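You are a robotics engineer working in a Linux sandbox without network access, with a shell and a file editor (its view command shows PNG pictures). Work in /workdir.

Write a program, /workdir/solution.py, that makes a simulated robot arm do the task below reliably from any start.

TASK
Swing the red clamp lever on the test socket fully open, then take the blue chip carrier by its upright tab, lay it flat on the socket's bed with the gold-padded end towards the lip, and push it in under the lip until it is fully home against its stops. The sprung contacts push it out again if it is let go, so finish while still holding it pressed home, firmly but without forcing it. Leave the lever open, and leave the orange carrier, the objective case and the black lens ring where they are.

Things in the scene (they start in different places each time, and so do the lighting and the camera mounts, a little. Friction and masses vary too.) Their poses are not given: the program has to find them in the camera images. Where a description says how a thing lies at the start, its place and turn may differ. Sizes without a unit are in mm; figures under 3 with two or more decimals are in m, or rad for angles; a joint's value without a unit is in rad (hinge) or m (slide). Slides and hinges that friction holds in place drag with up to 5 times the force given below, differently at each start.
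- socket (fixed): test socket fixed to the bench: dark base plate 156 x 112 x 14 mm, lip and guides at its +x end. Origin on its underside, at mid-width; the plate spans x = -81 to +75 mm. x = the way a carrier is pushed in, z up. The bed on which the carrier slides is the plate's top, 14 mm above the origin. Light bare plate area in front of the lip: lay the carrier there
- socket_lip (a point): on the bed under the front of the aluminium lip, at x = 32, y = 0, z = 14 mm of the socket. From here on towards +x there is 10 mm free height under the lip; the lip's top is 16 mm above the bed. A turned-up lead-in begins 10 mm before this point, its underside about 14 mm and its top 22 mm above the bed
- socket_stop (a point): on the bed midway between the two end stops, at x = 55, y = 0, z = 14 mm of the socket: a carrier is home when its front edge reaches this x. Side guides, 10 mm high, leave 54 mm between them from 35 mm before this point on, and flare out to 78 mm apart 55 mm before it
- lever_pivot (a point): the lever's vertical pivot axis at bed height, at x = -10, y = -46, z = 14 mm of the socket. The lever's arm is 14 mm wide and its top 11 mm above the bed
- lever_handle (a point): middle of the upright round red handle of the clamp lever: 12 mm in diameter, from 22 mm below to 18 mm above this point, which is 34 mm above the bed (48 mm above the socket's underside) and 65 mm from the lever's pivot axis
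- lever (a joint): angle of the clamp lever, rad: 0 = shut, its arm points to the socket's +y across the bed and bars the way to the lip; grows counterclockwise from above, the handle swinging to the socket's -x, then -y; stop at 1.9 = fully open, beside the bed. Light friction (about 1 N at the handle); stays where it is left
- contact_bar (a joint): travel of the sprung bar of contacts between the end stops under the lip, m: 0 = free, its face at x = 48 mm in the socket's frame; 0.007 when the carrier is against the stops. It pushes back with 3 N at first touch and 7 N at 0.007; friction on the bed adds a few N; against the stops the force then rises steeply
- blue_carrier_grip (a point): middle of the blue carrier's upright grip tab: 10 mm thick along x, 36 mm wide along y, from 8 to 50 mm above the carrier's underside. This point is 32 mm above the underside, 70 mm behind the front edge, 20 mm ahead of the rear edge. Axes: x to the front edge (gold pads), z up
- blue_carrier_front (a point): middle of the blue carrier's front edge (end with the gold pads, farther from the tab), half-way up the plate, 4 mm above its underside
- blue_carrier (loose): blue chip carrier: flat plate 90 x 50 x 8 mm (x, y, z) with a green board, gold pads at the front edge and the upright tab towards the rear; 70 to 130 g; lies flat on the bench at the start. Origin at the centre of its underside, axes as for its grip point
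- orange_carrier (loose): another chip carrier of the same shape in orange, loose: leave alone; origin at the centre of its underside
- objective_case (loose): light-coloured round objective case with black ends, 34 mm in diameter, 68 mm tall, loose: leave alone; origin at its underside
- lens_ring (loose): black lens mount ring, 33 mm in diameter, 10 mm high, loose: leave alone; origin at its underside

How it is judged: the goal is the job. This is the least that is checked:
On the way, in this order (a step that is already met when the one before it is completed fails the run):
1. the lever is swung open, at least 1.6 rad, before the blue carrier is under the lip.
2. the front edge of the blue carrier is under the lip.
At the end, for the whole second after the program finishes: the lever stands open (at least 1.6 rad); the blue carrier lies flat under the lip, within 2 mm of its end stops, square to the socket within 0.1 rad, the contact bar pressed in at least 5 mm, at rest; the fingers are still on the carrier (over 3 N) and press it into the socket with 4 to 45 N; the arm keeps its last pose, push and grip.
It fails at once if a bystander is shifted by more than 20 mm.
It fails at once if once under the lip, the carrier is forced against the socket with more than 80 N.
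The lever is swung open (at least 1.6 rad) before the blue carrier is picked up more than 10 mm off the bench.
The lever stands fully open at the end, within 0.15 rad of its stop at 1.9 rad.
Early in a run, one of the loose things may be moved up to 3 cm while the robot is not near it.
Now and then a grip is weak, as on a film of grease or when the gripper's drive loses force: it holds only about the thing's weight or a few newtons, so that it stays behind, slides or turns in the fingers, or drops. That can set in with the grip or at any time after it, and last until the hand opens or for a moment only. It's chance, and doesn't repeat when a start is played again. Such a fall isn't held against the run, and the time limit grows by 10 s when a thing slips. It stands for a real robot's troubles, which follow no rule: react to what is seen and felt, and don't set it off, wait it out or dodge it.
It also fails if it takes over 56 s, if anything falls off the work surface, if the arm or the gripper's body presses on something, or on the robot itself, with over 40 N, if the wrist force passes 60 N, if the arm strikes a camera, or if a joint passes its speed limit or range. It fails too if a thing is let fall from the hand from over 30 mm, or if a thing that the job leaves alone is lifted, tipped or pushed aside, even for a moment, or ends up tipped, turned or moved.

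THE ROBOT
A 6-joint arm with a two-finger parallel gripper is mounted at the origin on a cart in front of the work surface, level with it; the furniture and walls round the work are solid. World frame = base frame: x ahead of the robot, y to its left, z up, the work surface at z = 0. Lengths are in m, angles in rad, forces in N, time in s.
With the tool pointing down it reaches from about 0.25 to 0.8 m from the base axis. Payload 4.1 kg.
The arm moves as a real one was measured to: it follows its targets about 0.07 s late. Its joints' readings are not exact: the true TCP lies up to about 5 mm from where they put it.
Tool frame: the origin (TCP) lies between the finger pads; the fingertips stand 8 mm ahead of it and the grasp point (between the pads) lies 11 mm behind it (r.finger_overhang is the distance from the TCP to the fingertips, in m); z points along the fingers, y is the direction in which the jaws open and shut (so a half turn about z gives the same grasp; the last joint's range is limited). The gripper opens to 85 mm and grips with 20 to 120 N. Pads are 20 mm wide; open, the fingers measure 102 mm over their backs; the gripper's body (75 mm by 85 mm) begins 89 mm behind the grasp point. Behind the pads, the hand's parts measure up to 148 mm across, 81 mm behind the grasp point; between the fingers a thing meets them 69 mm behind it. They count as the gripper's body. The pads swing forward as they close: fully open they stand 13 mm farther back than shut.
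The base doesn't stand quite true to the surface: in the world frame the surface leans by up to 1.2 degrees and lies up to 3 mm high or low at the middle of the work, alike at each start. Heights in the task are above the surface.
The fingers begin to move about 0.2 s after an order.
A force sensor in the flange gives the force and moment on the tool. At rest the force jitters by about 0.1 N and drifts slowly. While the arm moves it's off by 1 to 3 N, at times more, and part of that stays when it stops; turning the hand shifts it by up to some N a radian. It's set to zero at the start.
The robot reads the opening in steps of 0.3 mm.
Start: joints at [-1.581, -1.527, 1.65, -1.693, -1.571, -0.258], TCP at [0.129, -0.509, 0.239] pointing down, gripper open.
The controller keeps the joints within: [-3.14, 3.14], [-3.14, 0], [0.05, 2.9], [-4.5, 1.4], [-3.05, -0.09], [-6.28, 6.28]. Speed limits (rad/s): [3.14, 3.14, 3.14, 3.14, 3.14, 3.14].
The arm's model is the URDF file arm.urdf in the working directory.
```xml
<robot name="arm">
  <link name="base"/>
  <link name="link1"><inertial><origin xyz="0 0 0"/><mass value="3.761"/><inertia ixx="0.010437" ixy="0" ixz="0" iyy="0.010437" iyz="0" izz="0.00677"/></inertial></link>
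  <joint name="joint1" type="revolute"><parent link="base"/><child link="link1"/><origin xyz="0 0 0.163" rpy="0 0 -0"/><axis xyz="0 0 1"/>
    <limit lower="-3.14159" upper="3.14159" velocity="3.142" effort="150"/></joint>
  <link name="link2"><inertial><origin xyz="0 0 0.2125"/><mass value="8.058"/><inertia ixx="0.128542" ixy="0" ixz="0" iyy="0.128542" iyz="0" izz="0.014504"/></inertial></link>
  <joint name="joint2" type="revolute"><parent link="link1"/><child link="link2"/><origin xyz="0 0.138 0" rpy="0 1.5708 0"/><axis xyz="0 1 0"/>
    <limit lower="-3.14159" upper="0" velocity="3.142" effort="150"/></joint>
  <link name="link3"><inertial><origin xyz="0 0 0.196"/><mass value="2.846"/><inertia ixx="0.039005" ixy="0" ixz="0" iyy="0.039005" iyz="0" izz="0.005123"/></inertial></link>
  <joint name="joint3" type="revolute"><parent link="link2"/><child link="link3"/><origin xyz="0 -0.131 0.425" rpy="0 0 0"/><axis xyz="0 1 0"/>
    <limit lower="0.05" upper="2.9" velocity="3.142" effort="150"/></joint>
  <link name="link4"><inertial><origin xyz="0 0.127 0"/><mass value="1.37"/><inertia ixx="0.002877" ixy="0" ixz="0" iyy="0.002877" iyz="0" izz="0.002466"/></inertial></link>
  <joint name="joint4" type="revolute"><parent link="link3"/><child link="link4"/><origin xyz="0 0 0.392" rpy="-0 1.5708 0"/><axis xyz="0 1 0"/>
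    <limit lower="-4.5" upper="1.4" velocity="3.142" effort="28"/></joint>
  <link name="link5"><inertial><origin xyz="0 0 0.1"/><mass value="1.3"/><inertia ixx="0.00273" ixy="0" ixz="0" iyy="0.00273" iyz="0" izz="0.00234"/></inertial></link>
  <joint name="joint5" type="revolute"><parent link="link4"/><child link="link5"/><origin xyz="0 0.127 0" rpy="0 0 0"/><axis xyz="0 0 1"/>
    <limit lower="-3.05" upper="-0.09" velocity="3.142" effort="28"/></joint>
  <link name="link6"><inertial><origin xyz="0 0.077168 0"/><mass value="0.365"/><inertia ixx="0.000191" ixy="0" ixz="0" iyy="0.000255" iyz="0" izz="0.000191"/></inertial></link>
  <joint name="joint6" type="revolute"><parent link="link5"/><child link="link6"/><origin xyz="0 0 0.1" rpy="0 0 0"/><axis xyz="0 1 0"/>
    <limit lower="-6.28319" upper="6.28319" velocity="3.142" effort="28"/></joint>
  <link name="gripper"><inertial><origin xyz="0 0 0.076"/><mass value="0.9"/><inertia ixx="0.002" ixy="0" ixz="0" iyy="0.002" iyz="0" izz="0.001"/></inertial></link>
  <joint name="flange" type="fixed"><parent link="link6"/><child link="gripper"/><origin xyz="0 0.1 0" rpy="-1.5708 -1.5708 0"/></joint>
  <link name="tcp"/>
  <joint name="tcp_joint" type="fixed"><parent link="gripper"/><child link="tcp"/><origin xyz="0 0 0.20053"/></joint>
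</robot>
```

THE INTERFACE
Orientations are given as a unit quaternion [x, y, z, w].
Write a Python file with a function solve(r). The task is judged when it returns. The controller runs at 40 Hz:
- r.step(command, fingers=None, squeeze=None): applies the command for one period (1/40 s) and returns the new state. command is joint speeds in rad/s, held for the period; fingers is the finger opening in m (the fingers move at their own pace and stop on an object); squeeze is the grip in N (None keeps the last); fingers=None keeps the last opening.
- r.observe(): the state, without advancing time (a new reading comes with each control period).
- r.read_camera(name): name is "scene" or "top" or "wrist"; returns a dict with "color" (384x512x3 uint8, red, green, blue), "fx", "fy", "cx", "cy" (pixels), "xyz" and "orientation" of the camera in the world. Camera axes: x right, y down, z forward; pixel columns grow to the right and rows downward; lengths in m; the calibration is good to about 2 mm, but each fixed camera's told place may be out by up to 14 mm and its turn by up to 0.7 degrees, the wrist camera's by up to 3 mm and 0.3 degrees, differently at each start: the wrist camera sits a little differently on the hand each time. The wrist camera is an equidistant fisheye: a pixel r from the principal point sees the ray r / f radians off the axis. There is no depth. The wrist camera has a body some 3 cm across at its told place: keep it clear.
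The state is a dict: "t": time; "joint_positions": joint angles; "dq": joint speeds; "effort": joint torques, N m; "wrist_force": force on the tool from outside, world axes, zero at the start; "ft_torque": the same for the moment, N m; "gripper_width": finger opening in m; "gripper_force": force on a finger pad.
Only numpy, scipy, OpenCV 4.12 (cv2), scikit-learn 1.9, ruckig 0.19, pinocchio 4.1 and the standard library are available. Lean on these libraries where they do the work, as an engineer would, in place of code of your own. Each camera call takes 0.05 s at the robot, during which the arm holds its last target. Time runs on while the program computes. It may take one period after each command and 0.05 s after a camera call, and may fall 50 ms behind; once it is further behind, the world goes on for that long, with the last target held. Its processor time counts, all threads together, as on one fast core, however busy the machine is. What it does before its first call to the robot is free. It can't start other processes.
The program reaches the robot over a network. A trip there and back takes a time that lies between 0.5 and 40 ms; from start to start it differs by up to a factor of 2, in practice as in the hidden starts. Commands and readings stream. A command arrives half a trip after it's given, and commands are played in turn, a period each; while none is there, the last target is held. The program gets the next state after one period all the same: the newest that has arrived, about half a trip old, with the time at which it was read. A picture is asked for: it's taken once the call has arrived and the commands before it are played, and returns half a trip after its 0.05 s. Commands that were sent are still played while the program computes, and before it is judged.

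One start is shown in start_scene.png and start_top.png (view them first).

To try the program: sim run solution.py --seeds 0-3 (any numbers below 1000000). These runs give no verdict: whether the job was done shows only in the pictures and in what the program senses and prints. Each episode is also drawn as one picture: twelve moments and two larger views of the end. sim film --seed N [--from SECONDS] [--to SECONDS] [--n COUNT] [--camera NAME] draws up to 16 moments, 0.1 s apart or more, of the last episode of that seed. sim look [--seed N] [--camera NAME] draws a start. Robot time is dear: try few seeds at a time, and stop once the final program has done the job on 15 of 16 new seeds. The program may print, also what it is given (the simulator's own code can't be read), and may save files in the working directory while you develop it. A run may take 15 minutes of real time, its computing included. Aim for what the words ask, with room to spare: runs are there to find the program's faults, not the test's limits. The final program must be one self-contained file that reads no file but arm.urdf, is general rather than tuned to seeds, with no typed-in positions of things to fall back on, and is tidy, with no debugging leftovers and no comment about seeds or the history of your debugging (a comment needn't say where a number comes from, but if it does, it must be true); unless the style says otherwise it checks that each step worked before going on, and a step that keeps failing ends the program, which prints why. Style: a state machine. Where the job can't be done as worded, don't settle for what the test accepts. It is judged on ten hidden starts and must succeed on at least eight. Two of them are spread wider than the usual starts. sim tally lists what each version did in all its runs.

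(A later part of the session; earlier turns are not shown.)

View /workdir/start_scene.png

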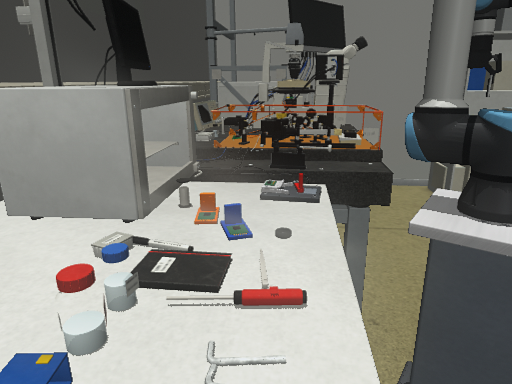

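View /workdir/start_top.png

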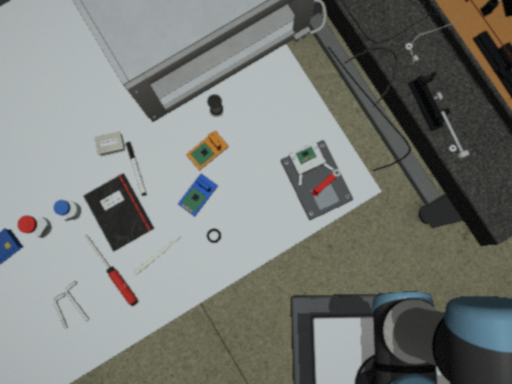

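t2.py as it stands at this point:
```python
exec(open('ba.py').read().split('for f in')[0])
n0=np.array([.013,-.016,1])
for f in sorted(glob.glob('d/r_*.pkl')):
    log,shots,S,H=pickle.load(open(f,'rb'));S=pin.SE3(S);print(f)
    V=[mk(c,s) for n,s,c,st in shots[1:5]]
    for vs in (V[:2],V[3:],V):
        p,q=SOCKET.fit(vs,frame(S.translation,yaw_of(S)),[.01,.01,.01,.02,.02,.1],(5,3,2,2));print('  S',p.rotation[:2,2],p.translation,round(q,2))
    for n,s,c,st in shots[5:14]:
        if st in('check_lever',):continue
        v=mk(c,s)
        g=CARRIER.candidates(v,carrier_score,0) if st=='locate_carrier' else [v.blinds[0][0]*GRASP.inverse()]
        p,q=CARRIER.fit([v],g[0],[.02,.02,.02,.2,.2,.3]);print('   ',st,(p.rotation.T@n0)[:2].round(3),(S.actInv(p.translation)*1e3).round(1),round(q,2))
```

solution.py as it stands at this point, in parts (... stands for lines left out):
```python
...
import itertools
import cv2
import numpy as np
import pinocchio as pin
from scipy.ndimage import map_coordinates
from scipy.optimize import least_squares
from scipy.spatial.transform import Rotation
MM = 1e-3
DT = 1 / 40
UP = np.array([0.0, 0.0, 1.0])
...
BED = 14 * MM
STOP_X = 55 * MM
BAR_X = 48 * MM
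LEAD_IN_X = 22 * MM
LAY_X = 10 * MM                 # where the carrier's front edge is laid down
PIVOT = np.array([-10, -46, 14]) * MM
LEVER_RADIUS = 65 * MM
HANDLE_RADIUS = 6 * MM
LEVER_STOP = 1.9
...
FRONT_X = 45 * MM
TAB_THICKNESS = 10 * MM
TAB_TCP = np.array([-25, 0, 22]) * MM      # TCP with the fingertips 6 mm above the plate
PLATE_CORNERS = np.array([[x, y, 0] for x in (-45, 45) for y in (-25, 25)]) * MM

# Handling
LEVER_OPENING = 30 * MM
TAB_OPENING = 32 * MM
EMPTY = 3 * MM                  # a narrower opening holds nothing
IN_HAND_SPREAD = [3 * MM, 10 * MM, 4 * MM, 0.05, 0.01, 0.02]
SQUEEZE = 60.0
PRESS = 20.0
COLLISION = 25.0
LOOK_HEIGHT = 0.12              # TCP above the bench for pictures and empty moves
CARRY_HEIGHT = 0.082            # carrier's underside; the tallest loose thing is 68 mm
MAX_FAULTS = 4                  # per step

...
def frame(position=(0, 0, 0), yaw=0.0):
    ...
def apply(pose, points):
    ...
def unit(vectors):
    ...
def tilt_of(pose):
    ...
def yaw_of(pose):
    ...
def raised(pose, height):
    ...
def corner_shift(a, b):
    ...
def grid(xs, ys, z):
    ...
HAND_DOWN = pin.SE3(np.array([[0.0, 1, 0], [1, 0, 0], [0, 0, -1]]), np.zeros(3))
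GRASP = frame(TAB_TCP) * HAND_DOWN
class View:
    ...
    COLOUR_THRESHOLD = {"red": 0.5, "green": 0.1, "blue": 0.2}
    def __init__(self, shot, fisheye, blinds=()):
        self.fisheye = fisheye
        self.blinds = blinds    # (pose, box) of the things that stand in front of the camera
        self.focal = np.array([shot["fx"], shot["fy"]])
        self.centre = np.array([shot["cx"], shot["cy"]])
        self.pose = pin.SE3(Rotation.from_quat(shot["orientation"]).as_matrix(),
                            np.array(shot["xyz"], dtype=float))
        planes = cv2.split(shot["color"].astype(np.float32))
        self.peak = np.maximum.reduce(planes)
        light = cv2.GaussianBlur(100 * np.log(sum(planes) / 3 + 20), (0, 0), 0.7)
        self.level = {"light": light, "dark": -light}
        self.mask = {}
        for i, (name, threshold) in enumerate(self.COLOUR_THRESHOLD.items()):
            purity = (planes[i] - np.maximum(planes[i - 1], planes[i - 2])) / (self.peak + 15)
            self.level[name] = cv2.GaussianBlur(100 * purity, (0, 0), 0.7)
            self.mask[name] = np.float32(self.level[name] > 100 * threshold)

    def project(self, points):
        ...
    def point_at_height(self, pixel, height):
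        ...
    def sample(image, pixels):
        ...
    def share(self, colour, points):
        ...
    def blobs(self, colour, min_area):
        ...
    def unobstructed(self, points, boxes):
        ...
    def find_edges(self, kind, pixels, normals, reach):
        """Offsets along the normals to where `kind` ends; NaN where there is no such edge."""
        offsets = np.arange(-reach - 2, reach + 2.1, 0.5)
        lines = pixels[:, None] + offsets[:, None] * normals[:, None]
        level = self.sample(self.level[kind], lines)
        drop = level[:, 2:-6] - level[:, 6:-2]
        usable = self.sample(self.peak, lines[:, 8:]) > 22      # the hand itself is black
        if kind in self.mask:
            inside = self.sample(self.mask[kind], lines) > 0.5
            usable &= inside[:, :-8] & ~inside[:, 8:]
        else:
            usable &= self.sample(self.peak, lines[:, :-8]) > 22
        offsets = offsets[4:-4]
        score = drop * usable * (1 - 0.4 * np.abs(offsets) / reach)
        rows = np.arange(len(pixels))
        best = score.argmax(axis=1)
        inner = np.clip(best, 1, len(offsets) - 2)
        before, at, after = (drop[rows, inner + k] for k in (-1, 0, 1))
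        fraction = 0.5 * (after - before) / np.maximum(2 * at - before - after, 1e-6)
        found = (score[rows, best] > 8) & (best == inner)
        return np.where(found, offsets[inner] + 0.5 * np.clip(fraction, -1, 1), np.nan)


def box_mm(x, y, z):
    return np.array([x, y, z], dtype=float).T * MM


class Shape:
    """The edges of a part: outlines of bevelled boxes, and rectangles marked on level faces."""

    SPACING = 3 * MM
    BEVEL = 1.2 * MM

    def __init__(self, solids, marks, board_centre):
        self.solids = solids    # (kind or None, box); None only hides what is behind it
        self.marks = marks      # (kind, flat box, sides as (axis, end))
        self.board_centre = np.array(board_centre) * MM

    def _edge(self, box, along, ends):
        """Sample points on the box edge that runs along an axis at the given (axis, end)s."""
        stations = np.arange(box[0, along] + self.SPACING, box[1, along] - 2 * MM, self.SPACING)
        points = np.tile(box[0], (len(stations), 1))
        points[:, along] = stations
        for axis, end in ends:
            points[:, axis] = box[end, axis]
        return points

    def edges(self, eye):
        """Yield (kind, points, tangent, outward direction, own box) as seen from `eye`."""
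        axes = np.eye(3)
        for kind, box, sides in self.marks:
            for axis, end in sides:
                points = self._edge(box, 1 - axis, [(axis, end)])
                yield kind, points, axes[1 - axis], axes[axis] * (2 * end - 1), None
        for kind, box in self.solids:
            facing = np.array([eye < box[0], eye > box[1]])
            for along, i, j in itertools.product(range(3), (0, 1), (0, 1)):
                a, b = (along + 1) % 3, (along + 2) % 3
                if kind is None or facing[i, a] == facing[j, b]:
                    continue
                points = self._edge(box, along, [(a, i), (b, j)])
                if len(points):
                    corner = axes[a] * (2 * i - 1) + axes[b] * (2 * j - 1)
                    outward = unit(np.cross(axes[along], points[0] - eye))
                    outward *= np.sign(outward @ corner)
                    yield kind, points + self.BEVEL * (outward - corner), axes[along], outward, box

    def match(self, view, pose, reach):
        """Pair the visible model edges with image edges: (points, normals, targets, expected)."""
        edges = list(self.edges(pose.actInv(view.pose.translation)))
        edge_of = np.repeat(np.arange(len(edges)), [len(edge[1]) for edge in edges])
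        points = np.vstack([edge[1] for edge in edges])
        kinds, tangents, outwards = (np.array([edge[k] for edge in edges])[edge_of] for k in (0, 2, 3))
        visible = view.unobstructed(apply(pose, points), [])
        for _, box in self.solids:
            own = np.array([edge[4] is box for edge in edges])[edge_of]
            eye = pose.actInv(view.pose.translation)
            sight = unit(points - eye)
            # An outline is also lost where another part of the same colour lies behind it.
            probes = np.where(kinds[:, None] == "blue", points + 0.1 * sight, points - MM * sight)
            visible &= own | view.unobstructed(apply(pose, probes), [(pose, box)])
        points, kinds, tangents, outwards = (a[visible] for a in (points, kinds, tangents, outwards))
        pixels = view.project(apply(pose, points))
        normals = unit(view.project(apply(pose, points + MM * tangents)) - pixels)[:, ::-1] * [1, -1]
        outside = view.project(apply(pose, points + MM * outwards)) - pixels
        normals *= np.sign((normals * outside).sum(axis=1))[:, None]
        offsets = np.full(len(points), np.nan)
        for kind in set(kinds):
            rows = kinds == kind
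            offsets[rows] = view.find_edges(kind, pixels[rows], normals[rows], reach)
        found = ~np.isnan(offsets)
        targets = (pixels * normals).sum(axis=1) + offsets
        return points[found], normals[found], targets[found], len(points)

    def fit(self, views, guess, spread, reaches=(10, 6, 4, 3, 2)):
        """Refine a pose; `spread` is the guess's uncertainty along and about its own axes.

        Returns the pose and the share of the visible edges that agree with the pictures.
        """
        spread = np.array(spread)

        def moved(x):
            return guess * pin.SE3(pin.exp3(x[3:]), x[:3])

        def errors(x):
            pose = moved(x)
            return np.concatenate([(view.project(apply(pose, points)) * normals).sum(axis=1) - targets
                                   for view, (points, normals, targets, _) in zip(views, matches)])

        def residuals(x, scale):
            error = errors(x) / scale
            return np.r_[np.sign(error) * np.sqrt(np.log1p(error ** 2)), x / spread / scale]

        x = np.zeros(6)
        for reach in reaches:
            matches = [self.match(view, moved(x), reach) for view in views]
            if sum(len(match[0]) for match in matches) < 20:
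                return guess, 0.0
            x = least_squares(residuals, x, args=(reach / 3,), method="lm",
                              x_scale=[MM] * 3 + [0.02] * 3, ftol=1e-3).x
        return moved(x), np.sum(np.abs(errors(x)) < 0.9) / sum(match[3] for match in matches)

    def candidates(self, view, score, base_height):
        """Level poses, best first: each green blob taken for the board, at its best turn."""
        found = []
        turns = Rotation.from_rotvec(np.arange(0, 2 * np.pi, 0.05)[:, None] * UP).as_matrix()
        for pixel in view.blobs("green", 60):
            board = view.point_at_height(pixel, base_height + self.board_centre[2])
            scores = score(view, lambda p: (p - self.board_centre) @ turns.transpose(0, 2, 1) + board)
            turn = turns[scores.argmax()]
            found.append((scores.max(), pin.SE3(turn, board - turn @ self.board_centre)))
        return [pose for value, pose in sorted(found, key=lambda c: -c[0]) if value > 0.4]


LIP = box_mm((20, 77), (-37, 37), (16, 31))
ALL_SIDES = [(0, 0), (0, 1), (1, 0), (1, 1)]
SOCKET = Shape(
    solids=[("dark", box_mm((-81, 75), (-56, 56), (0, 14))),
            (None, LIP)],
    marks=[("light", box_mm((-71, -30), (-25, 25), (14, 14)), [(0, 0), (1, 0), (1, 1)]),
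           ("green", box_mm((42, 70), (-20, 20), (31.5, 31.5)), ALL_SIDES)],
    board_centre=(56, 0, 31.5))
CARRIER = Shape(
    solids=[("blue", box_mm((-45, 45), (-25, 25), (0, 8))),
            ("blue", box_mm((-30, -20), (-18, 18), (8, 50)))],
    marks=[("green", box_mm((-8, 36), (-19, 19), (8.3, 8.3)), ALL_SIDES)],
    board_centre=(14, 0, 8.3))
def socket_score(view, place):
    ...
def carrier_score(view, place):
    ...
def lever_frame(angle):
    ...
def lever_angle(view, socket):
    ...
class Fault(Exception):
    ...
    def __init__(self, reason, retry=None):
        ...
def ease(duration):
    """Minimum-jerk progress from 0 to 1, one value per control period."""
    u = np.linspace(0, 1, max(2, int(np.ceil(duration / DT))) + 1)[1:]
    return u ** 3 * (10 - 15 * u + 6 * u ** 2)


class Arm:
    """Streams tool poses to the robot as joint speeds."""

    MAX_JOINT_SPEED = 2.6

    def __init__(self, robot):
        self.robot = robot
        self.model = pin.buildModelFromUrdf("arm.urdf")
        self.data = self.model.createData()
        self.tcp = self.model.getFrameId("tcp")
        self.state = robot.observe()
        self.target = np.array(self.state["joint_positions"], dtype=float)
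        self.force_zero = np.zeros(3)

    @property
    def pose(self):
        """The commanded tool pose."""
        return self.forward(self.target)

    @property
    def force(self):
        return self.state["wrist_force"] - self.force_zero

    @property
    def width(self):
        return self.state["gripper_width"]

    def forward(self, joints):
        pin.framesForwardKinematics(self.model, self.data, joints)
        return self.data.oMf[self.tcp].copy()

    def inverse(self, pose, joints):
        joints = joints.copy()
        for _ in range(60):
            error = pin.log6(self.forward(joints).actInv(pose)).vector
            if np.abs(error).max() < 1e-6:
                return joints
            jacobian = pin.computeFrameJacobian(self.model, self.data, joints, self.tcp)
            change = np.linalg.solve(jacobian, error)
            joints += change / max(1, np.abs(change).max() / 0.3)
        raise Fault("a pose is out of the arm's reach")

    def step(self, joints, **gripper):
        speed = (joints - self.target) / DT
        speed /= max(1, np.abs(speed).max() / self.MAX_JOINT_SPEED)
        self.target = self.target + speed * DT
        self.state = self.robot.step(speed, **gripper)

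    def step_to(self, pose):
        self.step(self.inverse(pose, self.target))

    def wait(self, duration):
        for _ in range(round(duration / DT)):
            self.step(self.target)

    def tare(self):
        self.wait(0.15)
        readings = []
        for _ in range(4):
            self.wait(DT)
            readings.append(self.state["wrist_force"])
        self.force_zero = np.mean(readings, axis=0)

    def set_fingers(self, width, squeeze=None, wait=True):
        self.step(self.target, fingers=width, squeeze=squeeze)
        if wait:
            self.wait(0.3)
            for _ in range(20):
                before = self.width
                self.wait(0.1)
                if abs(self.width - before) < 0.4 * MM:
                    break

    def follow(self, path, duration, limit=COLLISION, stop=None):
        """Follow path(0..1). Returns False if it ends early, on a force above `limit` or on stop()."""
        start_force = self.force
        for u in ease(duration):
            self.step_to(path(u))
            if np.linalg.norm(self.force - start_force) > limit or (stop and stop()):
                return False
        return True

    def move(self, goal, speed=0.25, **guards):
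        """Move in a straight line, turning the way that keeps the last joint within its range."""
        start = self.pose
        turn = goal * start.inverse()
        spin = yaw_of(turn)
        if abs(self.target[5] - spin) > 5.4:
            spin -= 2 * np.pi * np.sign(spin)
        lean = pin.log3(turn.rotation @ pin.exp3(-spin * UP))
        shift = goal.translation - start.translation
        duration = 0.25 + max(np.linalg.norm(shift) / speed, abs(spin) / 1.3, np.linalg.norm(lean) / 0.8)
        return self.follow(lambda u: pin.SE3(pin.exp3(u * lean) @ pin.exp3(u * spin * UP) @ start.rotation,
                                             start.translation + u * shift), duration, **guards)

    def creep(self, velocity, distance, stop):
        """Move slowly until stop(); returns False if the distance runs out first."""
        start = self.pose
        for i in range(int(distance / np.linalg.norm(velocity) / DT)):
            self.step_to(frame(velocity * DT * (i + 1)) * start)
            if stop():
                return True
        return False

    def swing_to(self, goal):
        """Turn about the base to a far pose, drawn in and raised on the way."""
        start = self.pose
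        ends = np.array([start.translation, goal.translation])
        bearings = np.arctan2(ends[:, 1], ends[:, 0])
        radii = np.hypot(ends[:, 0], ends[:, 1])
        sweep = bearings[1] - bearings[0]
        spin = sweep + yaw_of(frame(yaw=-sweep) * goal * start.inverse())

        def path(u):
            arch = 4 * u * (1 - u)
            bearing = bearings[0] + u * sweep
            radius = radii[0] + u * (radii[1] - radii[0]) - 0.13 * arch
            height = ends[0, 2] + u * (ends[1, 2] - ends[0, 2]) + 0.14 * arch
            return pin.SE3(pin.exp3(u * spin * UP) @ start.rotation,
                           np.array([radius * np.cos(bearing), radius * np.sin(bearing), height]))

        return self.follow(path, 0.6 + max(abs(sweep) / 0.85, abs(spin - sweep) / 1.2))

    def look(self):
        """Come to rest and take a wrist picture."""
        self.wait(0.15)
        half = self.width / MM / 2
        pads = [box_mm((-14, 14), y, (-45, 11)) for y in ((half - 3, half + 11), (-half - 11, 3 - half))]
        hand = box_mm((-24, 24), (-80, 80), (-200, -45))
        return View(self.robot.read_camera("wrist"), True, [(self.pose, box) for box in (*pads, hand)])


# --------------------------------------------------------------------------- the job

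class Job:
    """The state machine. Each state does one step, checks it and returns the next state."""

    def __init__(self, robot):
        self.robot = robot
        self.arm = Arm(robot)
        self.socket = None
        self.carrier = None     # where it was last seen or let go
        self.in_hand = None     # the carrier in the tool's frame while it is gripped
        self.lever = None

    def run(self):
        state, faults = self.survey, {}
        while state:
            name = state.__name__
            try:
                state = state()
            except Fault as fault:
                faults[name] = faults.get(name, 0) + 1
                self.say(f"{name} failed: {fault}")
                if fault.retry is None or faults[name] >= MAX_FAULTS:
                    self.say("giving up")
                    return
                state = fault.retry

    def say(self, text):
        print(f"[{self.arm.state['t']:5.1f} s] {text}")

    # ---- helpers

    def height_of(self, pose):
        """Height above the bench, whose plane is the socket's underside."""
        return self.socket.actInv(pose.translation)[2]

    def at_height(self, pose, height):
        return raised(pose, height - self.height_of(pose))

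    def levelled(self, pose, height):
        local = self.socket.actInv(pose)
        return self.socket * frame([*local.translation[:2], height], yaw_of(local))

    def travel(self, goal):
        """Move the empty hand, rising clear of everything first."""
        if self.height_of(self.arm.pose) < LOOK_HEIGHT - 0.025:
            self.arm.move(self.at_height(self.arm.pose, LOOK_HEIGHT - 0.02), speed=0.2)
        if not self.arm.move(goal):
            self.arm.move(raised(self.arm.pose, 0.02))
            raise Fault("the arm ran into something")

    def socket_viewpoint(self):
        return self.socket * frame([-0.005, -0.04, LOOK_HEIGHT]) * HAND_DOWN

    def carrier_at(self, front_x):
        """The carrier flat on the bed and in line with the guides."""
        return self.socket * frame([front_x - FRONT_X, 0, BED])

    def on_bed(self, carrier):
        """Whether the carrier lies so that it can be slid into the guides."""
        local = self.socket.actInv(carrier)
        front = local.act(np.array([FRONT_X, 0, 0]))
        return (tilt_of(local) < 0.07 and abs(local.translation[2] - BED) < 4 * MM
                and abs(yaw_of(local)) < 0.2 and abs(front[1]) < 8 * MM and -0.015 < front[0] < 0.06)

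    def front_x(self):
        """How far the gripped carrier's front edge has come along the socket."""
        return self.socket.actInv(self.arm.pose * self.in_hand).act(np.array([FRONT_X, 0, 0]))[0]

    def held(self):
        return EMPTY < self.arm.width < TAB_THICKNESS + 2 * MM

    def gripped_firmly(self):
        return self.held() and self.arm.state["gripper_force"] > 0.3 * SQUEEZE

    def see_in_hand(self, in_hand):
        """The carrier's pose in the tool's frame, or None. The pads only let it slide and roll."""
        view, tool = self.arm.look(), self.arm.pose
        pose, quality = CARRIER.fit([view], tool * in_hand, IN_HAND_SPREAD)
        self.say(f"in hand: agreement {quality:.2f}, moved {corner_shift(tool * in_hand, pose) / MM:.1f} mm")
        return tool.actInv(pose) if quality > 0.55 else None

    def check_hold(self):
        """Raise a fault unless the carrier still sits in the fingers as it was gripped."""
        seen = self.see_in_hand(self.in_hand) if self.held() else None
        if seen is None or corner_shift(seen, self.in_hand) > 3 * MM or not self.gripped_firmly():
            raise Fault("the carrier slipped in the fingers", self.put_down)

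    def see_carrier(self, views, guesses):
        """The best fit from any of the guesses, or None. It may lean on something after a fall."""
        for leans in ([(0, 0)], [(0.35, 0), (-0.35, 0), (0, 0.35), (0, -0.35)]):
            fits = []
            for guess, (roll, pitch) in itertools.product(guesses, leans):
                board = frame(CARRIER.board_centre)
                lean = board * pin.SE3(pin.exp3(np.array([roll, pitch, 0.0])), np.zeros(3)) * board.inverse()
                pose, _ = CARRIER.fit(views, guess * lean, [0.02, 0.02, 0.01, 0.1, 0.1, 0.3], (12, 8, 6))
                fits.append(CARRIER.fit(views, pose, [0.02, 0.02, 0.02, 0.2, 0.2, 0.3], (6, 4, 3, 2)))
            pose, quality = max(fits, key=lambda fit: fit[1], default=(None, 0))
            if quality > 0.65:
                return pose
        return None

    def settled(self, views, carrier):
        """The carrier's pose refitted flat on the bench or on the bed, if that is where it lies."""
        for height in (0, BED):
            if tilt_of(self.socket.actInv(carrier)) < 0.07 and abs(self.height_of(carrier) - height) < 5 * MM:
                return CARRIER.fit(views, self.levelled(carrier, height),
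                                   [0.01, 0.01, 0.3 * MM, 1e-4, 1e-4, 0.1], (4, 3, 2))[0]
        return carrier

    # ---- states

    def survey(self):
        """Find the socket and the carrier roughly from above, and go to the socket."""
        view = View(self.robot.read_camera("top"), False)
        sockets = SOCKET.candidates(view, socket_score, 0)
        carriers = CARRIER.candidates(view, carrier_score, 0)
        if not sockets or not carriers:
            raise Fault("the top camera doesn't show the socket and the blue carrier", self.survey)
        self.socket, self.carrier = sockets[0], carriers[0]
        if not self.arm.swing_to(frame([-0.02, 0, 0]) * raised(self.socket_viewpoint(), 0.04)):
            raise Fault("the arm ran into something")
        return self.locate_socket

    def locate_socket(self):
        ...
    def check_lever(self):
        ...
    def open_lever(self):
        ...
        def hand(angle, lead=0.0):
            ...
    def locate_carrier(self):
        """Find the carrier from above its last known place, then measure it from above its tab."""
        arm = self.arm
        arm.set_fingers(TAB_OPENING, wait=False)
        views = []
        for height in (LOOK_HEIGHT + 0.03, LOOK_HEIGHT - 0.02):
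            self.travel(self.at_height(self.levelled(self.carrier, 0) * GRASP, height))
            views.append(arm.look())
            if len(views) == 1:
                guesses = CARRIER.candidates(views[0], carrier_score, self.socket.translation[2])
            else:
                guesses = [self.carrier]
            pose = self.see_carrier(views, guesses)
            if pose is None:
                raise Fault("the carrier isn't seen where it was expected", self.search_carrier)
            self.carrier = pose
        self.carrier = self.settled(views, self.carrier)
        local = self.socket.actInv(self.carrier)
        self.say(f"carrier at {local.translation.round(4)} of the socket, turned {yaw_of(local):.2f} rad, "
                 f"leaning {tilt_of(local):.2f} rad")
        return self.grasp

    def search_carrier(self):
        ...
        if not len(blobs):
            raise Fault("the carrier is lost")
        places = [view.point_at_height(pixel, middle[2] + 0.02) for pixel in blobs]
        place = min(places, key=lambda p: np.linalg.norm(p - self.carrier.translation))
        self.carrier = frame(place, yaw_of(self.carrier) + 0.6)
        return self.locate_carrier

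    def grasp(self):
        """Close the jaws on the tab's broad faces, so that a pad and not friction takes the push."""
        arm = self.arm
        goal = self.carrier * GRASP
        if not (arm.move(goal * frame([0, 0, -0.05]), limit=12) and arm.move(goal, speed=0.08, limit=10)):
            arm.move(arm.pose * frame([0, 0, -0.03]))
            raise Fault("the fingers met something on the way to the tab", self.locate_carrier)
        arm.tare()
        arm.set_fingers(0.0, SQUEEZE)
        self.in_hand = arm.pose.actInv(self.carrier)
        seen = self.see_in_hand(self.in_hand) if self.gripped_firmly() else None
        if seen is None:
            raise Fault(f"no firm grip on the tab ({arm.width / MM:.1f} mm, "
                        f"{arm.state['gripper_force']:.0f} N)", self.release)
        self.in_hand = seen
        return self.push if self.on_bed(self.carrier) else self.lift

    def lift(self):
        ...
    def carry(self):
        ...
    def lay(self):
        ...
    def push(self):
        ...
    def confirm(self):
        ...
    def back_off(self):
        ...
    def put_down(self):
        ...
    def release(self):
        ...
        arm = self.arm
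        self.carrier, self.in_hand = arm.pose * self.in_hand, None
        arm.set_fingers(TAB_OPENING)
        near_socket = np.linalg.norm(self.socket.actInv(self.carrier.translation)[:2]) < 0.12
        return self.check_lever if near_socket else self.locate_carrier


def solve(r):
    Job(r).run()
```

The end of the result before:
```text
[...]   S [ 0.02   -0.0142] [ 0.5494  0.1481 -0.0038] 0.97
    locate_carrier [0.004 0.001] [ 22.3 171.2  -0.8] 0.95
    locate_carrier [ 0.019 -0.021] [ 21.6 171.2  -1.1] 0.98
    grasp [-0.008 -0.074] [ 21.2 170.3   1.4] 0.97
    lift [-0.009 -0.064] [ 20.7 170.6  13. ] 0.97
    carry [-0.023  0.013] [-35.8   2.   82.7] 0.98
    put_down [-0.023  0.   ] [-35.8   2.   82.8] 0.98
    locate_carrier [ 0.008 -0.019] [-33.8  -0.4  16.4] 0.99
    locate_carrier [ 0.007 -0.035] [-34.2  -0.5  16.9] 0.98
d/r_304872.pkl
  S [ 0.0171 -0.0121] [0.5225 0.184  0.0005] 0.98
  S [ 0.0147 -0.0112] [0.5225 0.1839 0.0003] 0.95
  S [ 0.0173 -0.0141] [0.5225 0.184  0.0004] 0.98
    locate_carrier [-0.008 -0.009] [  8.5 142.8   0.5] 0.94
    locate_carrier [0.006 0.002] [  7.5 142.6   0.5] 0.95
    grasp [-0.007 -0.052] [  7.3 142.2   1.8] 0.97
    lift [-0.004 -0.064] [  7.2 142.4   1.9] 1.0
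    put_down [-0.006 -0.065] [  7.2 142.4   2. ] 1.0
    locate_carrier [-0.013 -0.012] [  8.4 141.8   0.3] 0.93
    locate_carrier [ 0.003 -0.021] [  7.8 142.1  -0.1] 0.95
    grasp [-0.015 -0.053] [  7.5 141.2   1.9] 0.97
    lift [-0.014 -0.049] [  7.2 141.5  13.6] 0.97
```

```bash
cd /workdir; python - <<'E'
s=open('solution.py').read()
a=s.index("        rows = np.arange(len(pixels))\n        best"); b=s.index("def box_mm")
s=s[:a]+'''        found = offsets[score.argmax(axis=1)]
        # A pixel on the edge is a linear mix of the colours on either side of it.
        for _ in range(2):
            lines = pixels[:, None] + (found[:, None] + np.linspace(-1.5, 1.5, 7))[..., None] * normals[:, None]
            colours = np.stack([self.sample(plane, lines) for plane in self.planes], axis=-1)
            colours -= colours[:, -1:]
            mix = (colours * colours[:, :1]).sum(axis=-1) / ((colours[:, :1] ** 2).sum(axis=-1) + 1e-6)
            found = found + np.trapezoid(np.clip(mix, 0, 1), dx=0.5) - 1.5
        return np.where(score.max(axis=1) > 8, found, np.nan)


'''+s[b:]
s=s.replace("        planes = cv2.split(","        self.planes = planes = cv2.split(")
open('solution.py','w').write(s)
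E
python -c "import numpy;print(numpy.__version__)"; python ba.py; python t2.py
```

```text
2.3.5
{'s_bias': -0.07, 'patch_x': 0.75, 'patch_y': 0.12, 'sb_x0': -0.45, 'sb_x1': 0.26, 'sb_y': 0.24, 'sb_z': 0.27, 'c_bias': 0.1, 'cb_x0': 0.06, 'cb_x1': 0.51, 'cb_y': 0.22, 'cb_z': -0.19, 'c_near': 0.78, 'c_tabbias': -0.54, 'f': -0.23} tilt rotvec [0.0144 0.0138]
[[ 0.1103  1.4219  0.5751  0.1994  0.0065  0.1392  0.2748 -0.7959  0.7522 -0.0796 -0.0216  0.0223]
 [ 0.7272 -1.2999  1.4859  0.4885 -0.1127  0.2853 -1.3276  2.0365 -0.6911 -0.2621  0.0032  0.01  ]
 [ 0.9013 -1.4017 -0.2988  0.39   -0.1122  0.0458 -1.0126  2.7241  0.3796 -0.1024 -0.0544 -0.0585]
 [ 3.7469 -1.8149 -0.7443  0.5089  0.0669  0.389  -0.2059  5.2328  1.1499 -0.2048 -0.027  -0.0126]
 [ 1.6258 -0.1992  0.376   0.5631 -0.1244  0.6139  0.2364  2.0208  0.5747 -0.6481  0.0427  0.0098]
 [ 0.879  -0.545   0.1345  0.5838  0.1718  0.4276 -0.387   2.613   0.9646 -0.3732  0.0571  0.0289]]
118 0.17029760167831398
d/r_277974.pkl
  S [ 0.0147 -0.0172] [ 0.4651  0.2139 -0.0007] 0.98
  S [ 0.0115 -0.0154] [ 0.4649  0.2137 -0.001 ] 0.96
  S [ 0.0149 -0.0178] [ 0.465   0.2138 -0.0008] 0.98
    locate_carrier [-0.011 -0.014] [168.   72.2   2.7] 0.94
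    locate_carrier [-0.003 -0.014] [167.9  72.6   2.3] 0.96
    grasp [-0.004 -0.029] [167.4  72.8   2.7] 0.97
    lift [-0.004 -0.03 ] [167.1  73.1  14.7] 0.97
    carry [0.011 0.009] [-35.5   1.7  81.1] 0.95
    put_down [0.013 0.008] [-35.4   1.7  81. ] 0.95
    locate_carrier [ 0.011 -0.037] [-33.5  -1.6  13.2] 0.93
    locate_carrier [ 0.022 -0.112] [-34.   -1.6  14.4] 0.99
d/r_282285.pkl
  S [ 0.0111 -0.0118] [0.6068 0.1837 0.0008] 0.98
  S [ 0.0115 -0.0124] [0.6067 0.1835 0.0004] 0.96
  S [ 0.0129 -0.0128] [0.6068 0.1836 0.0006] 0.97
    locate_carrier [ 0.001 -0.034] [ 15.3 120.8   2.8] 0.98
    locate_carrier [-0.009 -0.014] [ 14.9 120.5   1.7] 0.99
    grasp [-0.028 -0.044] [ 15.3 122.8   2.6] 1.0
    put_down [-0.042 -0.04 ] [ 14.7 122.1   5.1] 0.97
    locate_carrier [-0.004 -0.018] [ 15.9 121.1   1.4] 0.97
    locate_carrier [-0.005 -0.02 ] [ 15.4 121.2   1.5] 0.99
    grasp [-0.011 -0.033] [ 14.8 121.7   1.7] 0.98
    lift [-0.009 -0.03 ] [ 14.5 122.   13.4] 0.97
    carry [-0.05  -0.001] [-37.6   2.7  86.4] 0.91
d/r_290624.pkl
  S [-0.0089 -0.0071] [0.434  0.2985 0.0031] 0.93
  S [-0.0082 -0.009 ] [0.4339 0.2984 0.0027] 0.9
  S [-0.0119 -0.0084] [0.434  0.2984 0.003 ] 0.93
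    locate_carrier [-0.008  0.001] [158.5 -26.1   1.4] 0.94
    locate_carrier [-0.004 -0.012] [158.4 -26.1   0.5] 0.96
    locate_carrier [-0.009 -0.011] [159.  -25.4   1.5] 0.96
    locate_carrier [-0.006  0.013] [158.6 -25.4   0.8] 0.95
    locate_carrier [-0.008 -0.01 ] [159.5 -24.6   1.2] 0.96
    locate_carrier [-0.003  0.001] [159.3 -24.5   0.3] 0.96
    locate_carrier [-0.007 -0.01 ] [160.  -23.8   1.2] 0.96
    locate_carrier [-0.002 -0.012] [159.7 -23.8   0.4] 0.96
d/r_296945.pkl
  S [ 0.0087 -0.0075] [ 0.5288  0.1484 -0.0005] 0.95
  S [ 0.0087 -0.0064] [ 0.5286  0.1483 -0.0008] 0.91
  S [ 0.0099 -0.0089] [ 0.5287  0.1483 -0.0006] 0.92
    locate_carrier [-0.01 -0.02] [105.4 164.5   3.3] 0.95
    locate_carrier [-0.01  -0.016] [104.7 164.3   2.8] 0.95
    locate_carrier [-0.003 -0.006] [106.9 162.3   2.9] 0.94
    locate_carrier [-0.008 -0.03 ] [106.6 162.4   2.6] 0.92
    locate_carrier [-0.012 -0.005] [107.6 160.1   3.5] 0.94
    locate_carrier [-0.01  -0.026] [107.3 160.3   3. ] 0.93
    locate_carrier [-0.01  -0.008] [108.4 158.1   3.6] 0.95
    locate_carrier [-0.008 -0.015] [108.  158.3   2.7] 0.93
d/r_300703.pkl
  S [ 0.0135 -0.0135] [ 0.5494  0.1481 -0.0036] 0.97
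  S [ 0.0096 -0.0118] [ 0.5493  0.1479 -0.004 ] 0.96
  S [ 0.0128 -0.0134] [ 0.5494  0.148  -0.0038] 0.96
    locate_carrier [-0.009 -0.01 ] [ 21.7 170.7   1.6] 0.97
    locate_carrier [ 0.001 -0.011] [ 21.1 170.6   0.5] 0.98
    grasp [-0.011 -0.023] [ 20.6 169.9   1.1] 0.97
    lift [-0.011 -0.031] [ 20.2 170.2  13.3] 0.97
    carry [-0.    -0.073] [-35.4   1.2  81.7] 0.89
    put_down [-0.054 -0.075] [-37.2   2.2  86.9] 0.89
    locate_carrier [ 0.01 -0.02] [-33.2  -1.1  13.8] 0.98
    locate_carrier [ 0.012 -0.115] [-33.8  -1.3  14.9] 0.95
d/r_304872.pkl
  S [ 0.011 -0.01 ] [0.5225 0.1839 0.0005] 0.98
  S [ 0.0106 -0.012 ] [0.5225 0.1838 0.0003] 0.95
  S [ 0.0119 -0.0124] [0.5225 0.1839 0.0004] 0.97
    locate_carrier [-0.008 -0.012] [  8.2 142.6   1.5] 0.94
    locate_carrier [-0.013 -0.007] [  7.2 142.2   1.9] 0.92
    grasp [-0.013 -0.031] [  6.9 142.    2.1] 0.97
    lift [-0.01  -0.037] [  7.  142.3   1.6] 0.96
    put_down [-0.011 -0.037] [  7.  142.3   1.7] 0.96
    locate_carrier [-0.009 -0.013] [  8.  141.5   1.6] 0.92
    locate_carrier [-0.012 -0.011] [  7.6 141.7   1.1] 0.93
    grasp [-0.017 -0.033] [  7.2 141.    2.1] 0.97
    lift [-0.015 -0.036] [  7.  141.4  13.7] 0.95
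```

```bash
cd /workdir; python - <<'E'
s=open('solution.py').read()
a=s.index("        found = offsets[score.argmax"); b=s.index("def box_mm")
s=s[:a]+'''        rows = np.arange(len(pixels))
        best = score.argmax(axis=1)
        inner = np.clip(best, 1, len(offsets) - 2)
        before, at, after = (drop[rows, inner + k] for k in (-1, 0, 1))
        fraction = 0.5 * (after - before) / np.maximum(2 * at - before - after, 1e-6)
        found = (score[rows, best] > 8) & (best == inner)
        return np.where(found, offsets[inner] + 0.5 * np.clip(fraction, -1, 1), np.nan)


'''+s[b:]
s=s.replace("        self.planes = planes = cv2.split(","        planes = cv2.split(")
s=s.replace("(-71, -30), (-25, 25)","(-70.3, -30), (-25.2, 25.2)").replace("(31.5, 31.5)","(32, 32)").replace("(56, 0, 31.5)","(56, 0, 32)").replace("BEVEL = 1.2","BEVEL = 1.5")
s=s.replace("return points[found], normals[found], targets[found], len(points)","return points[found], normals[found], targets[found], len(points), edge_of[visible][found]")
s=s.replace("for view, (points, normals, targets, _) in","for view, (points, normals, targets, *_) in")
s=s.replace('''            return np.r_[np.sign(error) * np.sqrt(np.log1p(error ** 2)), x / spread / scale]
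''','''            error = np.sign(error) * np.sqrt(np.log1p(error ** 2))
            if scale < 1:
                ids = np.concatenate([m[4] + 100 * i for i, m in enumerate(matches)])
                n = np.bincount(ids)[ids]
                error -= (1 - 1 / np.sqrt(1 + W[0] * n)) * np.bincount(ids, error)[ids] / n
                return np.r_[error, x / spread / scale * W[1]]
            return np.r_[error, x / spread / scale]
''').replace("MM = 1e-3","W=[0,1]\nMM = 1e-3")
open('solution.py','w').write(s)
E
cat > t3.py <<'E'
exec(open('ba.py').read().split('for f in')[0])
n0=np.array([.013,-.015,1])
D=[pickle.load(open(f,'rb')) for f in sorted(glob.glob('d/r_*.pkl'))]
for w in ([0,1],[0,.3],[.5,.3],[2,.3],[8,.3]):
  W[:]=w;A=[];C=[];G=[]
  for log,shots,S,H in D:
    S=pin.SE3(S)
    V=[mk(c,s) for n,s,c,st in shots[1:5]]
    p,q=SOCKET.fit(V[:2],frame(S.translation,yaw_of(S)),[.01,.01,.01,.02,.02,.1],(5,3,2,2));A.append(p.rotation[:2,2]*1e3)
    for n,s,c,st in shots[5:]:
        if st not in('locate_carrier','grasp'):continue
        v=mk(c,s)
        g=CARRIER.candidates(v,carrier_score,0) if st=='locate_carrier' else [v.blinds[0][0]*GRASP.inverse()]
        c,q=CARRIER.fit([v],g[0],[.02,.02,.02,.2,.2,.3]);z=p.actInv(c.translation)[2]*1e3;(C if st!='grasp' else G).append(np.r_[(c.rotation.T@n0)[:2],z-14*(z>8)])
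  print(w,np.array(A).round(0).tolist())
  for X in(C,G):print('   ',np.mean(X,0),np.std(X,0),np.abs(X).max(0))
E
python t3.py
```

```text
[0, 1] [[16.0, -15.0], [11.0, -12.0], [1.0, -7.0], [12.0, -5.0], [16.0, -15.0], [11.0, -13.0]]
    [ 0.0089 -0.012   0.8676] [0.0111 0.01   1.5534] [0.0397 0.042  3.8158]
    [ 0.0051 -0.04    2.2156] [0.0095 0.0186 0.4318] [0.02   0.0706 2.9629]
[0, 0.3] [[17.0, -16.0], [12.0, -12.0], [1.0, -7.0], [13.0, -5.0], [18.0, -16.0], [12.0, -14.0]]
    [ 0.0086 -0.0123  0.8427] [0.0109 0.0104 1.6051] [0.039  0.0445 3.8729]
    [ 0.0051 -0.0415  2.1679] [0.0095 0.0192 0.473 ] [0.0197 0.0741 2.9606]
[0.5, 0.3] [[7.0, -6.0], [5.0, -5.0], [5.0, -21.0], [-0.0, -6.0], [4.0, -7.0], [8.0, -9.0]]
    [-0.0001 -0.0138  1.1788] [0.0086 0.0099 1.3078] [0.0235 0.0419 4.0443]
    [ 0.002  -0.0471  2.6623] [0.008  0.0151 0.6589] [0.0186 0.082  3.8063]
[2, 0.3] [[-0.0, -2.0], [6.0, -3.0], [-12.0, 9.0], [-16.0, 10.0], [1.0, 13.0], [3.0, -15.0]]
    [-0.0078 -0.0115 -0.1895] [0.0174 0.0176 7.1004] [ 0.0668  0.0472 17.0767]
    [-0.0035 -0.0488  4.3391] [0.0096 0.0162 6.016 ] [ 0.022   0.0918 18.6293]
[8, 0.3] [[1.0, -2.0], [-3.0, -0.0], [7.0, -5.0], [6.0, -5.0], [-2.0, -0.0], [8.0, -18.0]]
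    [-0.0164 -0.0128 -1.1714] [0.0204 0.0273 8.4156] [ 0.0779  0.0547 20.0147]
    [-0.0044 -0.0444  3.1235] [0.015  0.0198 8.0802] [ 0.0333  0.1007 22.308 ]
```

```bash
cd /workdir; python - <<'E'
s=open('solution.py').read()
a=s.index("            error = np.sign(error) * np.sqrt"); b=s.index("\n        x = np.zeros(6)")
s=s[:a]+"            return np.r_[np.sign(error) * np.sqrt(np.log1p(error ** 2)), 0.5 * x / spread / scale]\n"+s[b:]
s=s.replace("W=[0,1]\n","").replace(", edge_of[visible][found]","").replace("targets, *_) in","targets, _) in")
s=s.replace("IN_HAND_SPREAD = [3 * MM, 10 * MM, 4 * MM, 0.05, 0.01, 0.02]\n","")
a=s.index("    def held(self):"); b=s.index("    def see_carrier(")
s=s[:a]+'''    def gripped_firmly(self):
        return (EMPTY < self.arm.width < TAB_THICKNESS + 2 * MM
                and self.arm.state["gripper_force"] > 0.5 * SQUEEZE)

    def see_gripped(self):
        """The gripped carrier's pose, or None. One picture can't tell its lean, so that is kept."""
        view = self.arm.look()
        view.blinds.append((self.socket, LIP))
        pose, agreement = CARRIER.fit([view], self.arm.pose * self.in_hand,
                                      [5 * MM, 5 * MM, 2 * MM, 1e-4, 1e-4, 0.02])
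        return pose if agreement > 0.55 else None

    def check_hold(self, retry):
        """Raise a fault unless the carrier still sits in the fingers as it was gripped."""
        seen = self.see_gripped() if self.gripped_firmly() else None
        if seen is None or not self.gripped_firmly():
            raise Fault("the grip has given way", retry)
        shift = self.in_hand.actInv(self.arm.pose.actInv(seen)).translation
        self.say(f"DBG shift {(shift / MM).round(1)}")
        if np.any(np.abs(shift) > np.array([2.5, 2, 4]) * MM):
            raise Fault(f"the carrier has slipped by {np.linalg.norm(shift) / MM:.0f} mm", retry)
        return seen

'''+s[b:]
a=s.index("    def settled("); b=s.index("    # ---- states")
s=s[:a]+'''    def lying_flat(self, views, carrier):
        """The carrier's pose refitted flat on the bench or on the bed; None if it lies otherwise."""
        for height in (0, BED):
            if tilt_of(self.socket.actInv(carrier)) < 0.09 and abs(self.height_of(carrier) - height) < 6 * MM:
                return CARRIER.fit(views, self.levelled(carrier, height),
                                   [0.01, 0.01, 0.3 * MM, 1e-4, 1e-4, 0.1], (4, 3, 2))[0]
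        return None

'''+s[b:]
s=s.replace("        self.carrier = self.settled(views, self.carrier)\n","        flat = self.lying_flat(views, self.carrier)\n        if flat is not None:\n            self.carrier = flat\n")
s=s.replace("frame([-0.02, 0, 0]) * raised(self.socket_viewpoint(), 0.04)","self.socket * frame([-0.075, -0.055, LOOK_HEIGHT + 0.04]) * HAND_DOWN")
a=s.index("    def grasp(self):"); b=s.index("def solve(r)")
s=s[:a]+'''    def approach(self):
        """Bring the open fingers down on either side of the tab."""
        arm = self.arm
        goal = self.carrier * GRASP
        if not (arm.move(goal * frame([0, 0, -0.05]), limit=12) and arm.move(goal, speed=0.08, limit=10)):
            arm.move(arm.pose * frame([0, 0, -0.03]), limit=50)
            raise Fault("the fingers met something on the way to the tab", self.locate_carrier)
        return self.grasp

    def grasp(self):
        """Close the jaws on the tab's broad faces, so that a pad and not friction takes the push."""
        arm = self.arm
        arm.tare()
        arm.set_fingers(0.0, SQUEEZE)
        self.in_hand = arm.pose.actInv(self.carrier)
        seen = self.see_gripped() if self.gripped_firmly() else None
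        if seen is None:
            raise Fault(f"no firm grip on the tab ({arm.width / MM:.1f} mm, "
                        f"{arm.state['gripper_force']:.0f} N)", self.release)
        self.say(f"DBG grasp {(self.carrier.actInv(seen).translation / MM).round(1)}")
        self.in_hand = arm.pose.actInv(seen)
        return self.push if self.on_bed(self.carrier) else self.lift

    def lift(self):
        """Lift a little and see that the carrier has come along, then lift it clear of everything."""
        arm = self.arm

        def trouble():
            return arm.force[2] < -10 or not self.gripped_firmly()

        if arm.move(raised(arm.pose, 0.012), speed=0.05, stop=trouble):
            self.check_hold(self.put_down)
            clear = self.at_height(self.levelled(self.carrier, 0), CARRY_HEIGHT)
            if arm.move(clear * self.in_hand.inverse(), speed=0.2, stop=trouble):
                return self.carry
        raise Fault("the grip has given way or the carrier is caught", self.put_down)

    def carry(self):
        """Take the carrier to above the bed: the safest place for it, even if the grip weakens."""
        arm = self.arm
        goal = self.at_height(self.carrier_at(LAY_X), CARRY_HEIGHT) * self.in_hand.inverse()
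        if not arm.move(goal, speed=0.2, stop=lambda: arm.width < EMPTY):
            raise Fault("the carrier was lost or met something", self.put_down)
        self.check_hold(self.put_down)
        return self.lay

    def lay(self):
        """Lower the carrier until the bed is felt."""
        arm = self.arm
        goal = raised(self.carrier_at(LAY_X), 6 * MM) * self.in_hand.inverse()
        if not arm.move(goal, speed=0.1, limit=8, stop=lambda: not self.gripped_firmly()):
            raise Fault("the grip has given way or something is on the bed", self.put_down)
        self.check_hold(self.put_down)
        arm.tare()
        if not arm.creep(-0.008 * UP, 11 * MM, lambda: arm.force[2] > 2.5):
            raise Fault("the bed wasn't felt", self.release)
        self.say(f"DBG laid down, {(self.height_of(arm.pose * self.in_hand) - BED) / MM:.1f} mm from where expected")
        return self.push

    def push(self):
        """Slide the carrier home, yielding to the bed and the guides, and build up the pressing force."""
        arm = self.arm
        if self.front_x() < LEAD_IN_X:
            lined_up = self.at_height(self.carrier_at(self.front_x()), self.height_of(arm.pose * self.in_hand))
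            if corner_shift(lined_up, arm.pose * self.in_hand) > 0.5 * MM:
                arm.move(lined_up * self.in_hand.inverse(), speed=0.02, limit=15)
        axes = self.socket.rotation
        speed, steady = 0.0, 0
        for _ in range(round(8 / DT)):
            back, side, up = arm.force @ axes * [-1, 1, 1]
            front = self.front_x()
            if not self.gripped_firmly():
                raise Fault("the grip has given way", self.back_off)
            if front > STOP_X + 7 * MM or (back > 0.9 * PRESS and front < BAR_X + 2 * MM):
                raise Fault(f"{back:.0f} N with the front edge at {front / MM:.1f} mm", self.back_off)
            gain = np.interp(front, [BAR_X, STOP_X - 2 * MM], [1.2e-3, 4.5e-4])
            speed = min(speed + 0.1 * DT, 0.02, gain * (PRESS - back))
            # Pushing on the tab would lift the carrier's rear, so the hand bears down in proportion.
            excess = np.array([side - np.clip(side, -1.5, 1.5), up - 2.5 - 0.3 * max(back, 0)])
            give = np.clip(2.5e-4 * excess, -0.005, 0.005)
            arm.step_to(frame(axes @ np.r_[speed, give] * DT) * arm.pose)
            steady = steady + 1 if abs(back - PRESS) < 2 else 0
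            if steady * DT > 0.3:
                return self.confirm
        raise Fault("the pressing force didn't settle", self.back_off)

    def confirm(self):
        """See that the carrier is square and home, and feel that it is still being pressed."""
        local = self.socket.actInv(self.check_hold(self.back_off))
        gap = STOP_X - local.act(np.array([FRONT_X, 0, 0]))[0]
        self.arm.wait(0.2)
        press = -self.arm.force @ self.socket.rotation[:, 0]
        report = f"{gap / MM:.1f} mm from the stops, turned {yaw_of(local):.3f} rad, pressed with {press:.0f} N"
        if not (abs(gap) < 2 * MM and abs(yaw_of(local)) < 0.06
                and 0.6 * PRESS < press < 1.6 * PRESS and self.gripped_firmly()):
            raise Fault(f"not home: {report}", self.back_off)
        self.say(f"done: {report}")
        return None

    def back_off(self):
        """Draw the carrier back from under the lip, so that it can be gripped anew."""
        distance = max(0.0, self.front_x() - LAY_X)
        self.arm.move(frame(-distance * self.socket.rotation[:, 0]) * self.arm.pose, speed=0.05, limit=45)
        return self.release

    def put_down(self):
        """After a slip: lower whatever is still in the fingers until it is borne."""
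        arm = self.arm
        if arm.width < EMPTY:
            return self.release
        gripped = arm.pose * self.in_hand
        support = BED if np.all(np.abs(self.socket.actInv(gripped.translation)[:2]) < 0.06) else 0
        drop = self.height_of(gripped) - support
        if drop > 0.015:
            seen = self.see_carrier([arm.look()], [gripped, raised(gripped, -0.02)])
            if seen is None:
                free = drop - 0.04
            else:
                free = apply(self.socket.actInv(seen), PLATE_CORNERS)[:, 2].min() - support
                drop = min(drop, free + 6 * MM)
            fast = max(0.0, free - 7 * MM)
            was_firm = self.gripped_firmly()
            if not arm.move(raised(arm.pose, -fast), speed=0.1, limit=6,
                            stop=lambda: self.gripped_firmly() != was_firm or arm.width < EMPTY):
                raise Fault("the hold changed on the way down", self.put_down)
            drop -= fast
        arm.tare()
        arm.creep(-0.012 * UP, drop, lambda: arm.force[2] > 3 or arm.width < EMPTY)
        return self.release

    def release(self):
        """Open the hand. Grip again at once if the carrier lies flat with its tab between the fingers."""
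        arm = self.arm
        expected, self.in_hand = arm.pose * self.in_hand, None
        arm.set_fingers(TAB_OPENING)
        view = arm.look()
        view.blinds.append((self.socket, LIP))
        seen = self.see_carrier([view], [expected])
        flat = None if seen is None else self.lying_flat([view], seen)
        self.carrier = expected if seen is None else seen
        if flat is not None and corner_shift(flat, expected) < 8 * MM:
            self.carrier = flat
            if arm.move(flat * GRASP, speed=0.03, limit=10):
                return self.grasp
        # A falling carrier may have knocked the lever.
        near_socket = np.linalg.norm(self.socket.actInv(self.carrier.translation)[:2]) < 0.1
        return self.check_lever if near_socket else self.locate_carrier


'''+s[b:]
s=s.replace('''f"leaning {tilt_of(local):.2f} rad")
        return self.grasp''','''f"leaning {tilt_of(local):.2f} rad")
        return self.approach''')
open('solution.py','w').write(s)
E
cat solution.py tail.py > dev.py; sim run dev.py --seeds 2-5
```

```text
seed 2: ran (26.93 s)
  peaks (forces smoothed over 0.04 s; joint_speed as a share of its limit): {'wrist_N': 21.05, 'joint_speed': 0.68}
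  printed:
    [  3.7 s] socket at [0.4338 0.2986 0.003 ], turned 0.406 rad
    [  4.2 s] lever at 0.21 rad
    [ 11.9 s] lever at 1.88 rad
    [ 14.2 s] carrier at [ 0.1596 -0.0261 -0.0005] of the socket, turned 1.45 rad, leaning 0.00 rad
    [ 16.5 s] DBG grasp [ 0.2  0.5 -1. ]
    [ 17.2 s] DBG shift [-0.1  0.1 -0.5]
    [ 19.4 s] DBG shift [-0.6  0.4  0.4]
    [ 20.5 s] DBG shift [-0.6  0.4  0.7]
    [ 21.5 s] DBG laid down, 0.2 mm from where expected
    [ 25.4 s] DBG shift [-2.2  0.6 -0. ]
    [ 25.6 s] done: 0.0 mm from the stops, turned 0.006 rad, pressed with 19 N
    log 290624 tilt [ 0.0019 -0.0105  0.9999]
seed 3: ran (27.2 s)
  peaks (forces smoothed over 0.04 s; joint_speed as a share of its limit): {'wrist_N': 21.1, 'joint_speed': 0.7}
  printed:
    [  3.4 s] socket at [5.223e-01 1.839e-01 5.000e-04], turned 0.656 rad
    [  3.9 s] lever at 0.17 rad
    [ 11.8 s] lever at 1.88 rad
    [ 14.4 s] carrier at [0.0084 0.1427 0.0006] of the socket, turned 1.80 rad, leaning 0.00 rad
    [ 16.7 s] DBG grasp [-0.8  1.2  0.6]
    [ 17.4 s] DBG shift [ 0.1  0.2 -0.3]
    [ 19.9 s] DBG shift [-0.4  0.6  1.1]
    [ 20.9 s] DBG shift [-0.4  0.5  0.9]
    [ 21.9 s] DBG laid down, 1.2 mm from where expected
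    [ 25.6 s] DBG shift [-1.7  0.2 -0.1]
    [ 25.9 s] done: -0.4 mm from the stops, turned 0.001 rad, pressed with 19 N
    log 304872 tilt [ 0.0096 -0.0114  0.9999]
seed 4: ran (27.02 s)
  peaks (forces smoothed over 0.04 s; joint_speed as a share of its limit): {'wrist_N': 21.61, 'joint_speed': 0.7}
  printed:
    [  3.4 s] socket at [ 0.5492  0.1482 -0.0033], turned 0.478 rad
    [  3.9 s] lever at 0.34 rad
    [ 11.6 s] lever at 1.88 rad
    [ 14.2 s] carrier at [0.0223 0.1708 0.0002] of the socket, turned 1.83 rad, leaning 0.00 rad
    [ 16.5 s] DBG grasp [-1.   1.1  0.3]
    [ 17.2 s] DBG shift [ 0.2  0.2 -0.4]
    [ 19.7 s] DBG shift [-0.1  0.4  0.3]
    [ 20.7 s] DBG shift [-0.1  0.4  0.4]
    [ 21.7 s] DBG laid down, 0.8 mm from where expected
    [ 25.5 s] DBG shift [-1.4  0.4 -0.2]
    [ 25.7 s] done: -0.3 mm from the stops, turned -0.000 rad, pressed with 19 N
    log 300703 tilt [ 0.01   -0.0145  0.9998]
seed 5: ran (29.96 s)
  peaks (forces smoothed over 0.04 s; joint_speed as a share of its limit): {'wrist_N': 21.22, 'joint_speed': 0.7}
  printed:
    [  3.5 s] socket at [ 4.649e-01  2.138e-01 -3.000e-04], turned 0.615 rad
    [  4.0 s] lever at 0.10 rad
    [ 12.1 s] lever at 1.88 rad
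    [ 14.8 s] carrier at [ 0.1687  0.0726 -0.0007] of the socket, turned 1.94 rad, leaning 0.00 rad
    [ 17.0 s] DBG grasp [0.1 0.6 0.4]
    [ 17.1 s] lift failed: the grip has given way or the carrier is caught
    [ 19.3 s] DBG grasp [-0.2 -0.2 -0.2]
    [ 20.0 s] DBG shift [ 0.1  0.2 -0.1]
    [ 22.6 s] DBG shift [-0.1  0.4  0.5]
    [ 23.6 s] DBG shift [-0.3  0.5  0.8]
    [ 24.6 s] DBG laid down, 0.4 mm from where expected
    [ 28.4 s] DBG shift [-1.6  0.2  0.3]
    [ 28.7 s] done: 0.0 mm from the stops, turned 0.002 rad, pressed with 19 N
    log 277974 tilt [ 0.0128 -0.0203  0.9997]
seed 2 drawn, picture: /workdir/pics/film_13_2.png
seed 3 drawn, picture: /workdir/pics/film_13_3.png
seed 4 drawn, picture: /workdir/pics/film_13_4.png
seed 5 drawn, picture: /workdir/pics/film_13_5.png
4 run
```

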